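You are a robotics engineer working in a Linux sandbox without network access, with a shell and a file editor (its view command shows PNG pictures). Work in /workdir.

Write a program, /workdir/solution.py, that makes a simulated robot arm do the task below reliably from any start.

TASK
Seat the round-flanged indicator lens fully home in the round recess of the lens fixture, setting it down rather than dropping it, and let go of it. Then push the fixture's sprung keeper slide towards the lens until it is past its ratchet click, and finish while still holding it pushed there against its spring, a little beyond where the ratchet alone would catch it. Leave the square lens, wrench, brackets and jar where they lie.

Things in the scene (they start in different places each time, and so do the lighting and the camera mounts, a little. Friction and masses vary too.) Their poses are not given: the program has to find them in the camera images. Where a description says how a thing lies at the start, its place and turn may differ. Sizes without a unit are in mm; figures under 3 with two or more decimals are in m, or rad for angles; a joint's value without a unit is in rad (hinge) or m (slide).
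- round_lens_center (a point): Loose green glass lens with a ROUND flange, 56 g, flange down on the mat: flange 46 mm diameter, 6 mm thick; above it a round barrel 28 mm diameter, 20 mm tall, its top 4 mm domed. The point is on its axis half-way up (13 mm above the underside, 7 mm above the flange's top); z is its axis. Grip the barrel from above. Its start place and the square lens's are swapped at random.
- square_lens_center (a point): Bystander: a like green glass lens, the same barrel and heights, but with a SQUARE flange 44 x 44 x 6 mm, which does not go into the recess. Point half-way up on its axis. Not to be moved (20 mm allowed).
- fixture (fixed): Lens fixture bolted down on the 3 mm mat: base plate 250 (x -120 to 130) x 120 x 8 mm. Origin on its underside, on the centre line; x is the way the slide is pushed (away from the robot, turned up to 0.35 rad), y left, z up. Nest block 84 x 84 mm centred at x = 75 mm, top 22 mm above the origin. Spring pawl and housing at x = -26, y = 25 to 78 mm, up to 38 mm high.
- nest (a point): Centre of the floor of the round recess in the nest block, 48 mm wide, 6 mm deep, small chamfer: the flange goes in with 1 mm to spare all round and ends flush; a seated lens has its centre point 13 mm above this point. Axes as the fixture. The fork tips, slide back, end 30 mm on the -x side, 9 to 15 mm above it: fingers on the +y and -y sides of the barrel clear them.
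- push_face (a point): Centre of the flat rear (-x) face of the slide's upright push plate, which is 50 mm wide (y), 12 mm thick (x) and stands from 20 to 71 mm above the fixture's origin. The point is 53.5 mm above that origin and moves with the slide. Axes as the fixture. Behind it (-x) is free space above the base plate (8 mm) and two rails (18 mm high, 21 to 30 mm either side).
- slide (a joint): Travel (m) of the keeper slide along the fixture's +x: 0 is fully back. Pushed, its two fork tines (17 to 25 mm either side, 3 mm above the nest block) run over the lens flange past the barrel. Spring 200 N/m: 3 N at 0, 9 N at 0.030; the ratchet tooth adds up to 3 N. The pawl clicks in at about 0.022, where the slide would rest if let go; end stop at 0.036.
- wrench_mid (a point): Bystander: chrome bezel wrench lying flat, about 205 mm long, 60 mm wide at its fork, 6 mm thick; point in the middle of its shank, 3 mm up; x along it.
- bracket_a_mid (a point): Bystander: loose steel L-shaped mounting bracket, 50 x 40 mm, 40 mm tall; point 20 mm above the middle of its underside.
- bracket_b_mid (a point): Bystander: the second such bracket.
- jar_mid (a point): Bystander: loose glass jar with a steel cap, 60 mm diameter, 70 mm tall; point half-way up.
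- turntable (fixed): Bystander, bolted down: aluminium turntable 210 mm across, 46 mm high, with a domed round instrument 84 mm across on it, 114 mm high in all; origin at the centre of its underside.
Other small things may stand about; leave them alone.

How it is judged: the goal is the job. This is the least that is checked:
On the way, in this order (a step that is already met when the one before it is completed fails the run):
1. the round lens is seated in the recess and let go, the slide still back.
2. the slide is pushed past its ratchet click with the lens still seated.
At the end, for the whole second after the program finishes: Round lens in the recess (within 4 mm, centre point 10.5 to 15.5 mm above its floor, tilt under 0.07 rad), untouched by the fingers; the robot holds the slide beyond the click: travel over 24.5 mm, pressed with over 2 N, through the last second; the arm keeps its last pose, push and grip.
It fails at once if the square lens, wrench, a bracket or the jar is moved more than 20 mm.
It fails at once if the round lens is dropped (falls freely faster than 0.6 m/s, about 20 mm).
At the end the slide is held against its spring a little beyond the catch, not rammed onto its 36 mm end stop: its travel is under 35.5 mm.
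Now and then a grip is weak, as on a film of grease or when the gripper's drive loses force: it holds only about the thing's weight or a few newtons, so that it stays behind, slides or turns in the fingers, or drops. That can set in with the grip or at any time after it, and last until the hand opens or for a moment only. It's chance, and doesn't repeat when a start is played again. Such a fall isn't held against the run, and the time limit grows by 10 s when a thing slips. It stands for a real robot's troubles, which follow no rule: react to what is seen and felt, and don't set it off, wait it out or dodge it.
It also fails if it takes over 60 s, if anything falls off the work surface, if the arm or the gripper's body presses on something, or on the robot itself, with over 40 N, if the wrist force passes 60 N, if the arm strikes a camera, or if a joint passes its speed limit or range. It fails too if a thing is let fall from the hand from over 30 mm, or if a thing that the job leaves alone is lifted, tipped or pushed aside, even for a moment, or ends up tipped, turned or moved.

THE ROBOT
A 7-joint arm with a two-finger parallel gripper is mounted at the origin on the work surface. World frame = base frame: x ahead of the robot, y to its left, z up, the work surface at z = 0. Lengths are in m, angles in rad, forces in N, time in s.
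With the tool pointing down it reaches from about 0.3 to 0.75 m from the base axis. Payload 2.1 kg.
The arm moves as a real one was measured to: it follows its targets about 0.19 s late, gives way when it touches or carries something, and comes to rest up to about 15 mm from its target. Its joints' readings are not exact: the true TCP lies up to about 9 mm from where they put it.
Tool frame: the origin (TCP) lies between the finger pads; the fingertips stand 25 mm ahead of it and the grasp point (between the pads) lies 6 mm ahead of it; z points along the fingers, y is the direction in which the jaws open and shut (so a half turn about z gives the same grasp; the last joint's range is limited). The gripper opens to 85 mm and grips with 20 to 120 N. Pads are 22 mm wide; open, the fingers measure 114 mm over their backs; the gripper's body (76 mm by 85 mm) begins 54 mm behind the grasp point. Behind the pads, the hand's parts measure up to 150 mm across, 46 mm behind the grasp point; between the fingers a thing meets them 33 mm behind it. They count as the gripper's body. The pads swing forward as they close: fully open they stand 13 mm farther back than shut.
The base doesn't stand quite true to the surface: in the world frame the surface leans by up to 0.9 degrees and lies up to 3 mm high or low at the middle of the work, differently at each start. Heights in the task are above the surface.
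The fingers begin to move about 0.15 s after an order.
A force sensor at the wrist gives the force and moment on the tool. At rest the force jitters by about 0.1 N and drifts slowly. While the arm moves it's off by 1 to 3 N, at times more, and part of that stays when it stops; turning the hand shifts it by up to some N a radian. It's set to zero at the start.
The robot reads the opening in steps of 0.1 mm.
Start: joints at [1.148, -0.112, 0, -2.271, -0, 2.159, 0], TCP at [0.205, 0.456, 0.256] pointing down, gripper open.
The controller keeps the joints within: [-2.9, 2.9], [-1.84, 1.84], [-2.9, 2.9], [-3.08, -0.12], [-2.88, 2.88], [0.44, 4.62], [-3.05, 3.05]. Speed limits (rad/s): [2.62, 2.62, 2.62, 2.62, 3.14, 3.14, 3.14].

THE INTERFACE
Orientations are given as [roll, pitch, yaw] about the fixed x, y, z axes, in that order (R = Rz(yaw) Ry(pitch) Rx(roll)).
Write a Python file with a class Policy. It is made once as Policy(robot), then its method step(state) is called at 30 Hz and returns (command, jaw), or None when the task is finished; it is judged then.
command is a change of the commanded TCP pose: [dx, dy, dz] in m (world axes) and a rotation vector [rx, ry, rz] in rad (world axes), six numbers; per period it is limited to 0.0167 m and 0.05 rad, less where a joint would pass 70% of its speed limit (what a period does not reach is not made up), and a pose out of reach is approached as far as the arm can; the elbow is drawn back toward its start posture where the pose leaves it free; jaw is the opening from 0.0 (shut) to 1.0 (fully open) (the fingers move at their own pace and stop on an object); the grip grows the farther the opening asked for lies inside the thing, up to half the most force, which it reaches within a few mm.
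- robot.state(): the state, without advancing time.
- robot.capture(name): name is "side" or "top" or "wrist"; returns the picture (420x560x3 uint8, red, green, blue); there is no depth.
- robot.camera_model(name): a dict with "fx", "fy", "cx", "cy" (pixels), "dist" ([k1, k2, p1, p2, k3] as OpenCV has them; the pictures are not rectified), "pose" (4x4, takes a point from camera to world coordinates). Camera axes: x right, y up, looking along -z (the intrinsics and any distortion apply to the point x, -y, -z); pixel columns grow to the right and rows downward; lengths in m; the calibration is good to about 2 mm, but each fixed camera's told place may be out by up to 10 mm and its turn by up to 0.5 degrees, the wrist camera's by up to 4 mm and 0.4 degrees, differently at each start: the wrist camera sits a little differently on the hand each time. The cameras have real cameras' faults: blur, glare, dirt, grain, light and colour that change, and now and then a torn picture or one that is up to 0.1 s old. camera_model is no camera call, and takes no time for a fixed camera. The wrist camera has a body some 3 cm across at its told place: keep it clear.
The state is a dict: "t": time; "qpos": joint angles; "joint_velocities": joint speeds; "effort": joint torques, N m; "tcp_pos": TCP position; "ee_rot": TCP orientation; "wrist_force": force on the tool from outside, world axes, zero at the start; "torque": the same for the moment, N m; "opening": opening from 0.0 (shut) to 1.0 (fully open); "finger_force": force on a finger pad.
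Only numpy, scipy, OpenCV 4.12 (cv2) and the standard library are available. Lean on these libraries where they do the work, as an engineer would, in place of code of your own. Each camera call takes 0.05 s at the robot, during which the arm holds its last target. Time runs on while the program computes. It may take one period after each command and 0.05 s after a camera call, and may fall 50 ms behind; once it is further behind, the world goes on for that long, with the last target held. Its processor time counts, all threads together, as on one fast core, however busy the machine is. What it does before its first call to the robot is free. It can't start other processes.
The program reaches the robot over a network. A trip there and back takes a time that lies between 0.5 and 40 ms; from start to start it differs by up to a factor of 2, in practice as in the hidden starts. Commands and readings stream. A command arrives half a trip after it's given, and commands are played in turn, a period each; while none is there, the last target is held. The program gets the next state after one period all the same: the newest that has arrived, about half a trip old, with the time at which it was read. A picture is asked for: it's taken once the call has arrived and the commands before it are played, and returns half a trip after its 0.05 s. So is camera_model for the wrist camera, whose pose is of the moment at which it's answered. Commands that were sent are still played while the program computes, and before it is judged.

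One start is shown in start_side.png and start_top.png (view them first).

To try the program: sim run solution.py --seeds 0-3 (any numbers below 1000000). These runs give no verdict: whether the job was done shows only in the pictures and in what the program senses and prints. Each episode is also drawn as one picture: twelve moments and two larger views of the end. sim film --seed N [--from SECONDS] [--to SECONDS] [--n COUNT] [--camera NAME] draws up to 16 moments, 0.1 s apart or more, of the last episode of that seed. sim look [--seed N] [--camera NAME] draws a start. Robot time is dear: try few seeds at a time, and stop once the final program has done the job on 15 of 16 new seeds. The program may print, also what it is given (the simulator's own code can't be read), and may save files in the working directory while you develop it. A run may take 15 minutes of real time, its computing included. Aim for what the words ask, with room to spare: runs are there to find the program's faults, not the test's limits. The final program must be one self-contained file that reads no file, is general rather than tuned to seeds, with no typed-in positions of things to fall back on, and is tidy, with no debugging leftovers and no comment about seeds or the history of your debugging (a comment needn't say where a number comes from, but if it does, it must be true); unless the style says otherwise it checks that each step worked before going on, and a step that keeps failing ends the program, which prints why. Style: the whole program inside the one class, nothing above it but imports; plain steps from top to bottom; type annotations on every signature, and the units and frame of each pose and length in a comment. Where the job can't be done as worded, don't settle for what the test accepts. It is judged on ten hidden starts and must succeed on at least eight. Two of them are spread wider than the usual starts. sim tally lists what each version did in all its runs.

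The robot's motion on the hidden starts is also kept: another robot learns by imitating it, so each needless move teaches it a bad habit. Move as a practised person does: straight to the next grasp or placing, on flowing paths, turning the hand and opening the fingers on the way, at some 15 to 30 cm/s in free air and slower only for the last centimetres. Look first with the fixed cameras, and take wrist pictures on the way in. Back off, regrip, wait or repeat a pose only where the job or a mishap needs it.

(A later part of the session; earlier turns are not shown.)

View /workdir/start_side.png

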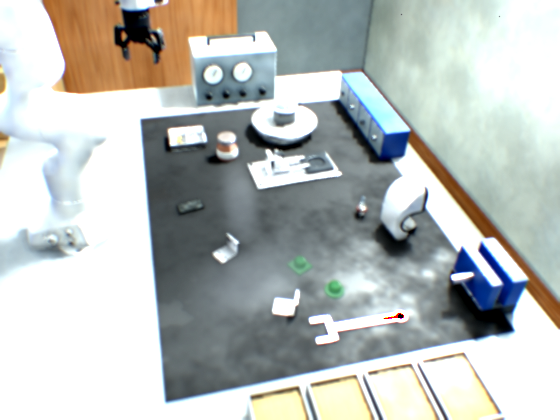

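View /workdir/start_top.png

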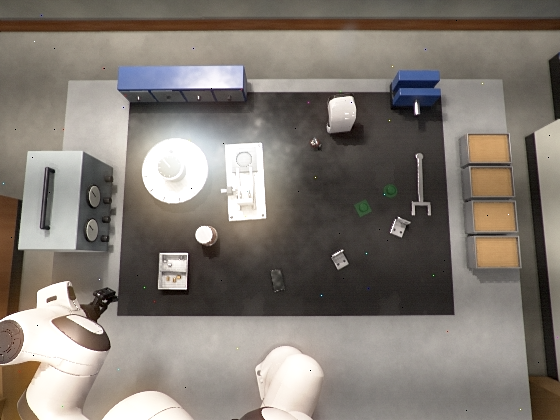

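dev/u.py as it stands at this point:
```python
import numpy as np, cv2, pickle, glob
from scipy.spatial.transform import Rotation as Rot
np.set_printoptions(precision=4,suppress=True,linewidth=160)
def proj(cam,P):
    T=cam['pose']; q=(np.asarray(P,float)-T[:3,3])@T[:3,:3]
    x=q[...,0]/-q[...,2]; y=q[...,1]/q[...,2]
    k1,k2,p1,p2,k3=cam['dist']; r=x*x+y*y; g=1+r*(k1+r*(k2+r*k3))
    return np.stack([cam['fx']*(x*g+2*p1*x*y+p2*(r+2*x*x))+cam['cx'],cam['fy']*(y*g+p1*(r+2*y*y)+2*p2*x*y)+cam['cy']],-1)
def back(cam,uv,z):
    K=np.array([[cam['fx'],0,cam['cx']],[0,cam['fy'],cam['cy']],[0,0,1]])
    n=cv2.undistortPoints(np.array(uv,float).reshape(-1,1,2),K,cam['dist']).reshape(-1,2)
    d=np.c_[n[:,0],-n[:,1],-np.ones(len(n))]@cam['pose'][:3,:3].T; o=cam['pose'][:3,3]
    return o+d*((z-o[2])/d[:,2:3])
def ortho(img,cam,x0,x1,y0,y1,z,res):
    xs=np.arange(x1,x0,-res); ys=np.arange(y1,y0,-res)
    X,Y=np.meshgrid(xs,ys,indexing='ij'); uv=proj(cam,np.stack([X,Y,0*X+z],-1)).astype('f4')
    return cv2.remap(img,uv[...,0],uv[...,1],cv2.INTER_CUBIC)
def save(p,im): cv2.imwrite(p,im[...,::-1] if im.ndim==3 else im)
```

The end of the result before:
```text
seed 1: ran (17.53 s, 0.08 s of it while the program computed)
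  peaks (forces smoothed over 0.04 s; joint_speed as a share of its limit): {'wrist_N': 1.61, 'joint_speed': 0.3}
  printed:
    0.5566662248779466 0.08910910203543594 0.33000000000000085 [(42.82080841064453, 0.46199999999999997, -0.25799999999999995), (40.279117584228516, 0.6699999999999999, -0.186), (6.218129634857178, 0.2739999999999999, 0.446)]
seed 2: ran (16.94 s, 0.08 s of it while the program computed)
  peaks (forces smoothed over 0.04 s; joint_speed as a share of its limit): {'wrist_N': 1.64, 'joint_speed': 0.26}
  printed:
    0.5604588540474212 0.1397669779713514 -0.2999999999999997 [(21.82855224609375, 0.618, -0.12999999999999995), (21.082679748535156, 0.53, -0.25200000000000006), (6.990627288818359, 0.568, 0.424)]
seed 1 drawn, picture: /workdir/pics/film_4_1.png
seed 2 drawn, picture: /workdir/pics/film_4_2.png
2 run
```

```bash
cd /workdir; python3 -c "import matplotlib; print(matplotlib.__version__)"; cat > dev/v1.py <<'E'
from u import *
for k,f in enumerate(sorted(glob.glob('data/p1*'))):
    log,pics=pickle.load(open(f,'rb'))
    t=[p[1] for p in pics if p[0] not in('mv','top')]
    t.append([p[1] for p in pics if p[0]=='mv'][-3])
    save(f'/tmp/m{k}.png',np.vstack([np.hstack(t[i*3:i*3+3]) for i in range(3)]))
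    for tag,im,cam,a,b,c in pics[1:]:
        T=np.eye(4);T[:3,:3]=Rot.from_euler('xyz',c['ee_rot']).as_matrix();T[:3,3]=c['tcp_pos']
        X=np.linalg.inv(T)@cam['pose']
        print(tag,round(a['t'],3),round(b['t'],3),round(c['t'],3),X[:3,3],Rot.from_matrix(X[:3,:3]).as_euler('xyz'),c['tcp_pos'],c['ee_rot'])
    if k==0:
      for s,p,y,j in log[::4]: print(round(s['t'],2),p,(s['tcp_pos']-p)*1000,Rot.from_matrix(Rot.from_euler('xyz',s['ee_rot']).as_matrix()@Rot.from_euler('xyz',[np.pi,0,y]).as_matrix().T).as_rotvec(),s['wrist_force'].round(1),j,round(s['opening'],3))
E
python3 dev/v1.py
```

View /tmp/m0.png

View /tmp/m1.png

```text
mv 0.475 0.533 0.55 [-0.0808 -0.0072 -0.1179] [ 2.8168 -0.0001 -1.5721] [0.2094 0.4521 0.2536] [-3.1409  0.0061  1.1335]
mv 0.883 0.95 0.958 [-0.0808 -0.0078 -0.1179] [ 2.8167 -0.0002 -1.5743] [0.2388 0.4303 0.2477] [-3.138   0.0197  1.0276]
mv 1.292 1.35 1.367 [-0.0809 -0.0082 -0.1179] [ 2.8171 -0.0001 -1.5756] [0.2842 0.3905 0.2441] [-3.135   0.0277  0.8501]
mv 1.7 1.767 1.775 [-0.0813 -0.0083 -0.1178] [ 2.8173 -0.0002 -1.5764] [0.3405 0.3397 0.2404] [-3.1362  0.0252  0.6293]
mv 2.108 2.167 2.175 [-0.0809 -0.0068 -0.1178] [ 2.817  -0.     -1.5707] [0.395  0.2835 0.237 ] [-3.1321  0.0176  0.3952]
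mv 2.508 2.575 2.583 [-0.0821 -0.0078 -0.1179] [ 2.8173  0.0004 -1.576 ] [0.4561 0.2274 0.2313] [3.1381 0.0125 0.1578]
mv 2.917 2.983 2.992 [-0.0809 -0.0068 -0.1178] [ 2.817  -0.     -1.5707] [0.5104 0.1815 0.226 ] [ 3.1285  0.0025 -0.046 ]
mv 3.325 3.383 3.4 [-0.0818 -0.0071 -0.1179] [ 2.8173 -0.0001 -1.5736] [0.5527 0.1484 0.2209] [ 3.1314 -0.0085 -0.1999]
f0 4.367 4.433 4.442 [-0.0809 -0.0068 -0.1178] [ 2.817  -0.0001 -1.5707] [0.5777 0.1319 0.2169] [ 3.138  -0.0117 -0.288 ]
f1 5.708 5.767 5.783 [-0.0809 -0.0068 -0.1178] [ 2.8169 -0.0002 -1.5707] [0.6286 0.116  0.126 ] [ 3.1231  0.0053 -0.3071]
f2 6.95 7.017 7.025 [-0.0809 -0.0068 -0.1178] [ 2.817  -0.0001 -1.5707] [0.6274 0.1175 0.081 ] [ 3.1315  0.0183 -0.3087]
f3 8.192 8.25 8.258 [-0.0809 -0.0068 -0.1178] [ 2.817  -0.     -1.5707] [0.5593 0.1417 0.128 ] [ 3.1383  0.0235 -0.2951]
f4 9.458 9.525 9.533 [-0.0809 -0.0068 -0.1178] [ 2.817  -0.     -1.5707] [0.4738 0.1695 0.1167] [ 3.1356  0.0258 -0.295 ]
mv 9.8 9.867 9.875 [-0.0809 -0.0068 -0.1178] [ 2.817  -0.     -1.5707] [0.4751 0.1659 0.1167] [ 3.1352  0.0255 -0.3023]
mv 10.142 10.2 10.217 [-0.0818 -0.0078 -0.1176] [ 2.8175 -0.0002 -1.5707] [0.4867 0.1366 0.1185] [ 3.1355  0.0194 -0.3145]
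mv 10.483 10.55 10.558 [-0.082  -0.0081 -0.1175] [ 2.8176 -0.0001 -1.5706] [0.5111 0.0869 0.1285] [-3.1391 -0.0041 -0.3135]
mv 10.825 10.883 10.9 [-0.0822 -0.0082 -0.1175] [ 2.8172  0.0002 -1.5705] [0.5371 0.0276 0.1397] [ 3.1395 -0.0135 -0.3105]
mv 11.167 11.233 11.242 [-0.0821 -0.0081 -0.1176] [ 2.817   0.0001 -1.5706] [ 0.5649 -0.0328  0.1475] [ 3.1292 -0.0152 -0.3076]
mv 11.508 11.567 11.575 [-0.0809 -0.0068 -0.1178] [ 2.817  -0.     -1.5707] [ 0.5889 -0.0828  0.154 ] [ 3.1266 -0.0139 -0.3078]
mv 11.842 11.908 11.917 [-0.0814 -0.0074 -0.1177] [ 2.817   0.0001 -1.5707] [ 0.6072 -0.1195  0.1582] [ 3.124  -0.0125 -0.3084]
l0 12.683 12.75 12.758 [-0.0809 -0.0068 -0.1178] [ 2.817  -0.     -1.5707] [ 0.615  -0.1297  0.1581] [ 3.1276 -0.0106 -0.3082]
l1 13.925 13.983 14.0 [-0.0809 -0.0068 -0.1178] [ 2.817  -0.0001 -1.5707] [ 0.6143 -0.1294  0.0749] [ 3.1277  0.0164 -0.3072]
l2 15.567 15.633 15.642 [-0.0809 -0.0068 -0.1178] [ 2.817  -0.     -1.5707] [ 0.5308 -0.252   0.1059] [ 3.14    0.0216 -0.3113]
0.0 [0.205  0.4551 0.2547] [-0.1409  0.1208  0.013 ] [-0.0034  0.0015  0.0005] [0. 0. 0.] 1.0 1.0
0.28 [0.2082 0.4523 0.2544] [-3.4135  2.9274  0.3164] [-0.0034  0.0015  0.0132] [-0.1 -0.   0.1] 1.0 1.0
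0.41 [0.2155 0.4461 0.2537] [-10.3468   8.9408   0.9069] [-0.0035  0.0017  0.0405] [-0.6  0.4 -0.4] 1.0 1.0
0.62 [0.2265 0.4367 0.2527] [-13.471   12.89     0.0688] [-0.0066  0.0046  0.0582] [-0.1  0.4 -0.4] 1.0 1.0
0.75 [0.2406 0.4245 0.2514] [-20.2832  19.9217  -0.1722] [-0.009   0.0073  0.0897] [-0.1 -0.5 -0.4] 1.0 1.0
0.88 [0.2576 0.41   0.2498] [-26.7574  26.677   -0.8259] [-0.0124  0.0113  0.1137] [ 0.8 -0.3  1. ] 1.0 1.0
1.09 [0.2769 0.3934 0.248 ] [-24.0712  25.1199  -1.8335] [-0.0158  0.0184  0.1127] [ 0.5 -0.9  0.4] 1.0 1.0
1.23 [0.2983 0.3751 0.246 ] [-33.1784  32.213   -0.637 ] [-0.0155  0.0222  0.1402] [-1.8 -1.2  0.4] 1.0 1.0
1.43 [0.3212 0.3555 0.2439] [-26.6785  26.0616  -0.6121] [-0.0144  0.0247  0.1164] [ 1.3 -1.7 -2.1] 1.0 1.0
1.57 [0.3453 0.3348 0.2417] [-35.0704  32.6488   0.3181] [-0.012   0.0265  0.1517] [-1.5  0.7 -0. ] 1.0 1.0
1.7 [0.3701 0.3135 0.2394] [-41.9468  37.8492   1.3719] [-0.0103  0.0252  0.1699] [-0.4 -0.7 -1.3] 1.0 1.0
1.91 [0.3954 0.2918 0.2371] [-35.2404  28.1007   3.2702] [-0.0043  0.0238  0.1474] [-1.2 -1.6  1.8] 1.0 1.0
2.04 [0.4205 0.2703 0.2347] [-45.028   33.6635   4.9033] [0.0006 0.0219 0.1699] [-0.9 -0.6  0.7] 1.0 1.0
2.24 [0.4452 0.2491 0.2324] [-39.1018  23.2794   3.1599] [0.0035 0.019  0.1335] [-0.9 -1.1  0.3] 1.0 1.0
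2.38 [0.4691 0.2286 0.2302] [-45.0373  26.5688   3.2366] [0.0019 0.0178 0.1591] [-2.2 -0.5 -0.2] 1.0 1.0
2.51 [0.4916 0.2093 0.2281] [-48.1423  29.2471   3.939 ] [-0.0014  0.0145  0.1658] [-0.7 -0.6  0.7] 1.0 1.0
2.72 [0.5125 0.1914 0.2262] [-36.5981  18.0248   3.0981] [-0.0112  0.009   0.1354] [-1.1 -0.2 -1.6] 1.0 1.0
2.85 [0.5313 0.1753 0.2245] [-40.0126  21.4589   3.0051] [-0.0139  0.0073  0.1437] [-2.5  0.4 -0.4] 1.0 1.0
3.06 [0.5476 0.1613 0.223 ] [-28.0839  12.5996   2.1911] [-0.0126  0.002   0.0998] [-1.3 -2.2  0.5] 1.0 1.0
3.19 [0.561  0.1498 0.2217] [-28.3616  13.3535   1.2446] [-0.0128  0.0004  0.1057] [-1.7 -1.2 -0. ] 1.0 1.0
3.33 [0.571  0.1412 0.2208] [-25.7802  12.9243   0.7993] [-0.0121 -0.0032  0.0941] [-0.8 -1.6  0. ] 1.0 1.0
3.53 [0.5774 0.1357 0.2202] [-14.1339   4.0995  -0.7596] [-0.0126 -0.0092  0.0588] [ 0.4 -0.7  0.4] 1.0 1.0
3.67 [0.5796 0.1339 0.22  ] [-9.4265  0.8296 -1.7446] [-0.0136 -0.0114  0.0418] [-1.6 -2.   0.4] 1.0 1.0
3.8 [0.5796 0.1339 0.22  ] [-4.2925 -3.36   -2.3114] [-0.0152 -0.0127  0.0238] [-1.1 -0.3  1. ] 1.0 1.0
3.93 [0.5796 0.1339 0.22  ] [-2.0592 -4.7241 -2.6738] [-0.0151 -0.0124  0.0166] [-1.  -0.6  0.3] 1.0 1.0
4.07 [0.5796 0.1339 0.22  ] [-1.7978 -3.8107 -2.7645] [-0.013  -0.0118  0.0143] [-0.7 -1.1 -0.2] 1.0 1.0
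4.2 [0.5796 0.1339 0.22  ] [-1.8655 -2.672  -2.8168] [-0.0106 -0.0113  0.0134] [-1.6 -0.8  0.5] 1.0 1.0
4.33 [0.5796 0.1339 0.22  ] [-1.8881 -2.1043 -2.9539] [-0.0085 -0.0107  0.0126] [-0.9 -0.8  0.2] 1.0 1.0
4.54 [0.5862 0.1318 0.2086] [-8.4534  0.1927  8.216 ] [-0.0056 -0.0098  0.0115] [-1.  -0.8  0.5] 1.0 1.0
4.67 [0.6015 0.1271 0.1825] [-23.4874   4.344   32.9719] [-0.0054 -0.0076  0.0104] [-1.5 -0.5  1.8] 1.0 1.0
4.81 [0.6185 0.1218 0.1533] [-36.8466   5.8661  52.0746] [-0.0112  0.0019  0.0039] [-0.9  0.7  0.6] 1.0 1.0
4.94 [0.6303 0.1182 0.1331] [-36.3442   3.8058  49.5052] [-0.0174  0.0041 -0.0044] [-1.3 -1.   0.1] 1.0 1.0
5.08 [0.6321 0.1176 0.13  ] [-23.3654  -1.6293  22.6447] [-0.0222  0.009  -0.0075] [-0.5 -0.9 -2.1] 1.0 1.0
5.21 [0.6321 0.1176 0.13  ] [-12.9644  -5.8993  -0.6438] [-0.028   0.0164 -0.0088] [-0.8 -1.9 -3. ] 1.0 1.0
5.34 [0.6321 0.1176 0.13  ] [-8.3718 -5.8985 -8.0105] [-0.0284  0.0193 -0.0092] [-1.3 -0.7 -1. ] 1.0 1.0
5.47 [0.6321 0.1176 0.13  ] [-5.421  -3.6658 -5.693 ] [-0.0239  0.0136 -0.0075] [-1.4 -1.  -0.1] 1.0 1.0
5.61 [0.6321 0.1176 0.13  ] [-3.6272 -2.125  -3.9965] [-0.0201  0.01   -0.0066] [-1.6 -0.4  0.3] 1.0 1.0
5.82 [0.6321 0.1176 0.1278] [-3.5335 -1.5564 -1.9141] [-0.0154  0.0108 -0.0072] [-1.4 -0.8  0. ] 0.33 1.0
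5.95 [0.6321 0.1176 0.1142] [-3.593  -1.5258 11.5744] [-0.0135  0.0114 -0.0078] [-1.6 -0.8  0.1] 0.33 0.994
6.08 [0.6321 0.1176 0.0967] [-3.9829 -1.0891 27.3983] [-0.0113  0.0136 -0.0078] [-2.2 -0.8  1. ] 0.33 0.79
6.22 [0.6321 0.1176 0.0856] [-3.6746 -0.8027 28.7069] [-0.0103  0.0134 -0.0076] [-1.1 -0.9  0.8] 0.33 0.56
6.35 [0.6321 0.1176 0.085 ] [-4.0126 -0.9802 12.3273] [-0.0111  0.0154 -0.0074] [-1.6  1.4 -0.3] 0.33 0.335
6.48 [0.6321 0.1176 0.085 ] [-4.7511 -1.1556 -0.6976] [-0.0119  0.0195 -0.0073] [-1.2 -0.  -0.5] 0.33 0.33
6.62 [0.6321 0.1176 0.085 ] [-5.0864 -0.9481 -3.894 ] [-0.0105  0.0211 -0.0075] [-1.8 -1.2 -0.3] 0.33 0.33
6.75 [0.6321 0.1176 0.085 ] [-4.7103 -0.6572 -3.8074] [-0.0083  0.02   -0.0079] [-1.1 -0.6 -0.1] 0.33 0.33
6.88 [0.6321 0.1176 0.085 ] [-4.6839 -0.403  -3.8847] [-0.0062  0.0201 -0.0083] [-1.  -0.8  0.2] 0.33 0.33
7.09 [0.6247 0.1199 0.0897] [ 2.7205 -2.3282 -8.6993] [-0.0035  0.0206 -0.0086] [-1.4 -0.8  0. ] 0.0 0.33
7.22 [0.5999 0.1276 0.1053] [ 27.4572  -9.5131 -24.1128] [-0.0029  0.0205 -0.0074] [-1.1 -1.  -0.2] 0.0 0.274
7.36 [0.573  0.1359 0.1221] [ 48.5587 -13.9096 -37.0888] [-0.0007  0.0221 -0.0017] [-0.5 -0.4 -0.4] 0.0 0.042
7.49 [0.5605 0.1398 0.13  ] [ 43.3175 -10.0115 -32.445 ] [0.0017 0.0253 0.0001] [ 0.2 -1.  -0.6] 0.0 0.0
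7.62 [0.5605 0.1398 0.13  ] [ 21.5787  -0.4886 -14.4401] [0.0038 0.0224 0.0025] [-1.5 -1.1  1.2] 0.0 0.0
7.76 [0.5605 0.1398 0.13  ] [ 7.1334  3.9247 -2.1046] [0.0058 0.0184 0.0047] [-3.4  0.   0.2] 0.0 0.0
7.89 [0.5605 0.1398 0.13  ] [1.3643 2.8193 0.4708] [0.0057 0.02   0.0046] [-2.1 -1.7  0.5] 0.0 0.0
8.03 [0.5605 0.1398 0.13  ] [-0.5584  2.248  -1.2676] [0.0047 0.0228 0.0048] [-1.4 -1.   0.3] 0.0 0.0
8.16 [0.5605 0.1398 0.13  ] [-1.2075  1.9872 -2.0104] [0.0041 0.0236 0.0049] [-1.2 -0.6  0.2] 0.0 0.0
8.36 [0.547  0.1439 0.1284] [12.2622 -2.2836 -0.4678] [0.0035 0.0233 0.0049] [-1.4 -0.7  0.1] 0.0 0.0
8.49 [0.5175 0.1531 0.125 ] [ 40.3752 -11.2308   1.5869] [0.003  0.0232 0.0035] [ 0.6 -2.1  0.2] 0.0 0.0
8.62 [0.4879 0.1622 0.1216] [ 57.3049 -16.2367  -0.5689] [0.0031 0.0255 0.0007] [ 0.2 -1.8 -1.2] 0.0 0.0
8.76 [0.4745 0.1664 0.12  ] [ 44.6866 -10.3783  -5.2833] [0.0021 0.0298 0.0005] [ 0.3 -0.5 -1.2] 0.0 0.0
8.89 [0.4745 0.1664 0.12  ] [16.7812  0.4666 -8.1306] [0.0007 0.0323 0.0035] [-2.8 -0.2 -0.1] 0.0 0.0
9.03 [0.4745 0.1664 0.12  ] [ 2.0219  4.1204 -6.5876] [0.0003 0.0309 0.0056] [-3.1 -0.9 -0.3] 0.0 0.0
9.16 [0.4745 0.1664 0.12  ] [-0.8022  3.1226 -4.0523] [0.0013 0.0279 0.005 ] [-1.4 -1.4 -0.4] 0.0 0.0
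9.29 [0.4745 0.1664 0.12  ] [-0.6831  3.1639 -3.3321] [0.0018 0.0264 0.005 ] [-1.2 -1.1 -0.4] 0.0 0.0
9.43 [0.4745 0.1664 0.12  ] [-0.6906  3.1592 -3.3468] [0.0018 0.0264 0.005 ] [-1.4 -0.9 -0.1] 0.0 0.0
9.63 [0.4764 0.1625 0.1205] [-2.5737  7.0654 -3.8692] [0.0018 0.0264 0.005 ] [-1.4 -1.  -0.1] 0.6 0.0
9.77 [0.4817 0.1515 0.122 ] [-7.7229 17.5723 -5.352 ] [0.0018 0.0264 0.0041] [-1.4 -0.7 -0.3] 0.6 0.112
9.97 [0.4899 0.1346 0.1243] [-12.7157  25.2262  -7.6356] [ 0.0003  0.0257 -0.0108] [-1.1 -1.5  0.9] 0.6 0.476
10.11 [0.5004 0.1128 0.1272] [-19.7239  36.9594 -10.2045] [-0.0002  0.0246 -0.0144] [-1.4 -0.8 -0.4] 0.6 0.6
10.32 [0.5128 0.0873 0.1307] [-18.9227  34.6674  -9.7498] [ 0.0006  0.0138 -0.0162] [-0.7 -1.8 -1. ] 0.6 0.6
10.45 [0.5264 0.0591 0.1345] [-24.0723  45.6432 -10.1712] [ 0.0012  0.0049 -0.0155] [-1.9  0.  -0.3] 0.6 0.6
10.66 [0.5408 0.0295 0.1385] [-21.6831  38.8411  -5.8734] [-0.0002 -0.0096 -0.0145] [ 0.1 -1.1 -1.4] 0.6 0.6
10.79 [ 0.5553 -0.0006  0.1425] [-27.5208  48.2877  -6.0947] [-0.0027 -0.0117 -0.013 ] [-1.9 -0.8 -0.2] 0.6 0.6
11.0 [ 0.5696 -0.03    0.1465] [-23.3592  37.6122  -4.0261] [-0.0096 -0.0129 -0.0111] [-1.  -1.7 -0. ] 0.6 0.6
11.13 [ 0.5829 -0.0576  0.1502] [-27.2077  43.9135  -5.4775] [-0.0139 -0.0117 -0.0094] [-2.5  0.5 -0.3] 0.6 0.6
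11.34 [ 0.5949 -0.0823  0.1536] [-21.5063  31.4936  -3.5181] [-0.0174 -0.0109 -0.009 ] [-1.8 -1.4 -0.5] 0.6 0.6
11.47 [ 0.6049 -0.1029  0.1563] [-23.0202  34.037   -4.3404] [-0.0182 -0.0096 -0.0087] [-1.7 -0.2  0.3] 0.6 0.6
11.68 [ 0.6124 -0.1185  0.1584] [-16.6508  21.8626  -2.4992] [-0.0189 -0.0087 -0.0087] [-2.  -1.7 -1. ] 0.6 0.6
11.81 [ 0.6169 -0.1278  0.1597] [-14.644   17.7202  -2.5544] [-0.0195 -0.0076 -0.0088] [-1.  -1.3  1.2] 0.6 0.6
12.02 [ 0.618 -0.13   0.16 ] [-7.2757  3.635  -1.2183] [-0.0214 -0.0063 -0.009 ] [-1.4 -1.2 -0.1] 0.6 0.6
12.15 [ 0.618 -0.13   0.16 ] [-4.7197 -0.6881 -1.304 ] [-0.0223 -0.0056 -0.0093] [-1.  -0.4 -0.4] 0.6 0.6
12.28 [ 0.618 -0.13   0.16 ] [-3.6846 -1.3862 -1.6292] [-0.0227 -0.005  -0.0094] [-1.3 -0.9  0. ] 0.6 0.6
12.42 [ 0.618 -0.13   0.16 ] [-3.3571 -0.6151 -1.7658] [-0.0216 -0.005  -0.0083] [-1.4 -0.5  0.2] 0.6 0.6
12.55 [ 0.618 -0.13   0.16 ] [-3.1565  0.0393 -1.8128] [-0.0197 -0.0054 -0.0078] [-1.2 -1.1 -0.2] 0.6 0.6
12.68 [ 0.618 -0.13   0.159] [-3.0658  0.245  -0.8625] [-0.0177 -0.0057 -0.008 ] [-1.5 -0.9  0.2] 0.6 0.6
12.89 [ 0.618  -0.13    0.1393] [-3.0129  0.3507 18.726 ] [-0.0151 -0.0061 -0.0086] [-1.7 -0.6  0.3] 0.6 0.6
13.03 [ 0.618  -0.13    0.1082] [-4.0189  0.773  46.02  ] [-0.0128 -0.0004 -0.0085] [-1.8 -0.4  1.9] 0.6 0.6
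13.16 [ 0.618  -0.13    0.0839] [-5.036   1.0076 53.4541] [-0.0112  0.0103 -0.008 ] [ 0.4 -1.   1.6] 0.6 0.6
13.29 [ 0.618 -0.13   0.08 ] [-4.8904  0.6444 27.7426] [-0.0129  0.0155 -0.0069] [-0.6  0.9 -0.1] 0.6 0.6
13.43 [ 0.618 -0.13   0.08 ] [-6.2245  0.5693  1.3963] [-0.0133  0.0238 -0.006 ] [-1.5 -1.1 -1.6] 0.6 0.6
13.56 [ 0.618 -0.13   0.08 ] [-7.2205  0.7448 -7.753 ] [-0.0121  0.0276 -0.006 ] [-1.6 -0.6 -1. ] 0.6 0.6
13.69 [ 0.618 -0.13   0.08 ] [-5.6046  0.5807 -6.4924] [-0.0112  0.0241 -0.0064] [-0.9 -0.8 -0.1] 0.6 0.6
13.82 [ 0.618 -0.13   0.08 ] [-4.0129  0.4198 -5.2607] [-0.0103  0.0207 -0.0067] [-1.1 -1.3 -0.2] 0.6 0.6
14.03 [ 0.6166 -0.1319  0.0805] [-2.3314  2.5952 -5.6093] [-0.008   0.0198 -0.0072] [-1.2 -0.9 -0.5] 0.6 0.6
14.17 [ 0.6069 -0.1454  0.0838] [ 7.3544 15.9658 -8.9685] [-0.0071  0.0197 -0.0078] [-0.6 -0.5  0. ] 0.6 0.6
14.3 [ 0.5907 -0.1678  0.0893] [ 22.6714  33.8635 -13.9296] [-0.0069  0.0189 -0.0105] [-0.2  1.2 -0.5] 0.6 0.6
14.43 [ 0.5716 -0.1944  0.0958] [ 35.2423  45.3297 -18.0863] [-0.0055  0.0195 -0.0109] [-0.7 -0.9 -0.6] 0.6 0.6
14.57 [ 0.5528 -0.2204  0.1022] [ 39.0886  45.9682 -19.4721] [-0.0023  0.0218 -0.0118] [-2.5  0.9  0.9] 0.6 0.6
14.7 [ 0.5379 -0.241   0.1073] [ 34.4612  36.5657 -17.2068] [-0.0003  0.0226 -0.0135] [-0.6 -0.5  1.6] 0.6 0.6
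14.83 [ 0.5304 -0.2515  0.1099] [ 22.5688  19.821  -12.1349] [ 0.0001  0.0217 -0.015 ] [-2.5 -0.9  0.3] 0.6 0.6
14.97 [ 0.53  -0.252  0.11 ] [ 8.1515  2.1508 -6.4118] [ 0.0008  0.0202 -0.016 ] [-3.8 -2.7  1.3] 0.6 0.6
15.1 [ 0.53  -0.252  0.11 ] [ 1.429  -3.7401 -3.6237] [ 0.0019  0.0195 -0.0163] [-3.  -0.5  0.3] 0.6 0.6
15.23 [ 0.53  -0.252  0.11 ] [ 0.4366 -2.4538 -3.5048] [ 0.0031  0.0203 -0.0148] [-1.6 -0.6  0.2] 0.6 0.6
15.37 [ 0.53  -0.252  0.11 ] [ 0.3873 -1.202  -3.9985] [ 0.0042  0.0211 -0.0132] [-1.4 -0.2  0.2] 0.6 0.6
15.5 [ 0.53  -0.252  0.11 ] [ 0.5573 -0.5253 -4.1244] [ 0.0047  0.0212 -0.0121] [-1.4 -0.4  0.4] 0.6 0.6
mv 0.475 0.542 0.55 [-0.0809 -0.0068 -0.1178] [ 2.8171 -0.     -1.5707] [0.2086 0.4523 0.2534] [-3.1409  0.0064  1.1386]
mv 0.883 0.95 0.958 [-0.0809 -0.0068 -0.1178] [ 2.817  -0.     -1.5707] [0.2351 0.4305 0.2475] [-3.1372  0.0204  1.0704]
mv 1.292 1.358 1.367 [-0.0806 -0.0083 -0.1179] [ 2.817  -0.0001 -1.5733] [0.277  0.3888 0.2447] [-3.1359  0.0274  0.9719]
mv 1.7 1.767 1.775 [-0.0808 -0.0085 -0.1179] [ 2.8171 -0.0001 -1.5737] [0.3303 0.3364 0.2402] [-3.1361  0.0261  0.8547]
mv 2.108 2.175 2.183 [-0.0808 -0.0086 -0.1179] [ 2.8174 -0.0002 -1.5739] [0.3847 0.2767 0.2382] [-3.1317  0.0166  0.7256]
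mv 2.517 2.575 2.592 [-0.0813 -0.0085 -0.1179] [ 2.8171  0.0003 -1.5736] [0.4383 0.2171 0.2327] [-3.136   0.0118  0.5995]
mv 2.925 2.983 3.0 [-0.0814 -0.0082 -0.1179] [ 2.8172 -0.     -1.5733] [0.492  0.164  0.2279] [3.1305 0.0124 0.4871]
mv 3.333 3.4 3.417 [-0.0814 -0.0078 -0.1179] [ 2.8173  0.     -1.5726] [0.5368 0.1234 0.2229] [3.128  0.0049 0.3917]
mv 3.75 3.817 3.833 [-0.0812 -0.0073 -0.1178] [ 2.8172  0.0001 -1.5716] [0.5656 0.0974 0.2191] [ 3.1224 -0.0029  0.334 ]
f0 4.6 4.667 4.675 [-0.0809 -0.0068 -0.1178] [ 2.817  -0.     -1.5707] [0.5734 0.0943 0.2172] [ 3.1291 -0.0059  0.3254]
f1 5.942 6.008 6.017 [-0.0809 -0.0068 -0.1178] [ 2.817  -0.     -1.5707] [0.6246 0.1116 0.1259] [3.1305 0.0141 0.3254]
f2 7.183 7.25 7.258 [-0.0809 -0.0068 -0.1178] [ 2.817  -0.     -1.5707] [0.6231 0.1133 0.0812] [-3.1389  0.0199  0.3245]
f3 8.425 8.492 8.5 [-0.0809 -0.0068 -0.1178] [ 2.8171 -0.     -1.5707] [0.5556 0.0908 0.1284] [-3.1325  0.0197  0.3205]
f4 9.7 9.767 9.775 [-0.0809 -0.0068 -0.1178] [ 2.8171 -0.     -1.5707] [0.4714 0.0624 0.1173] [-3.1313  0.0218  0.3122]
mv 10.042 10.108 10.117 [-0.0808 -0.0073 -0.1178] [ 2.817  -0.0001 -1.5706] [0.4718 0.0576 0.1172] [-3.1312  0.022   0.3126]
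mv 10.383 10.442 10.458 [-0.0805 -0.0081 -0.1176] [ 2.8173  0.     -1.5707] [0.4732 0.0268 0.1193] [-3.1306  0.0183  0.3142]
mv 10.725 10.783 10.8 [-0.0803 -0.0085 -0.1176] [ 2.8174  0.0001 -1.5707] [ 0.4739 -0.0294  0.1261] [-3.1344  0.0052  0.3132]
mv 11.067 11.125 11.142 [-0.0802 -0.0085 -0.1175] [ 2.8172  0.0001 -1.5706] [ 0.4691 -0.0947  0.1327] [-3.1399 -0.0055  0.3133]
mv 11.408 11.475 11.492 [-0.0802 -0.0084 -0.1174] [ 2.8172  0.0002 -1.5706] [ 0.4637 -0.1609  0.1458] [ 3.1378 -0.0099  0.3156]
mv 11.758 11.825 11.833 [-0.0809 -0.0068 -0.1178] [ 2.817  -0.     -1.5707] [ 0.46   -0.2135  0.1555] [ 3.1303 -0.008   0.319 ]
mv 12.1 12.167 12.175 [-0.0809 -0.0068 -0.1178] [ 2.817  -0.     -1.5707] [ 0.4589 -0.2488  0.1585] [ 3.1252 -0.0002  0.3211]
l0 12.875 12.942 12.95 [-0.0809 -0.0068 -0.1178] [ 2.817  -0.     -1.5707] [ 0.4595 -0.2559  0.1583] [3.1272 0.0005 0.3223]
l1 14.117 14.183 14.192 [-0.0809 -0.0068 -0.1178] [ 2.8171 -0.0001 -1.5707] [ 0.4581 -0.2558  0.0758] [-3.137   0.0225  0.323 ]
l2 16.158 16.225 16.233 [-0.0809 -0.0068 -0.1178] [ 2.817  -0.     -1.5707] [ 0.6678 -0.1829  0.1084] [-3.139  -0.0128  0.336 ]
Traceback (most recent call last):
  File "<string>", line 1, in <module>
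    import matplotlib; print(matplotlib.__version__)
    ^^^^^^^^^^^^^^^^^
ModuleNotFoundError: No module named 'matplotlib'
```

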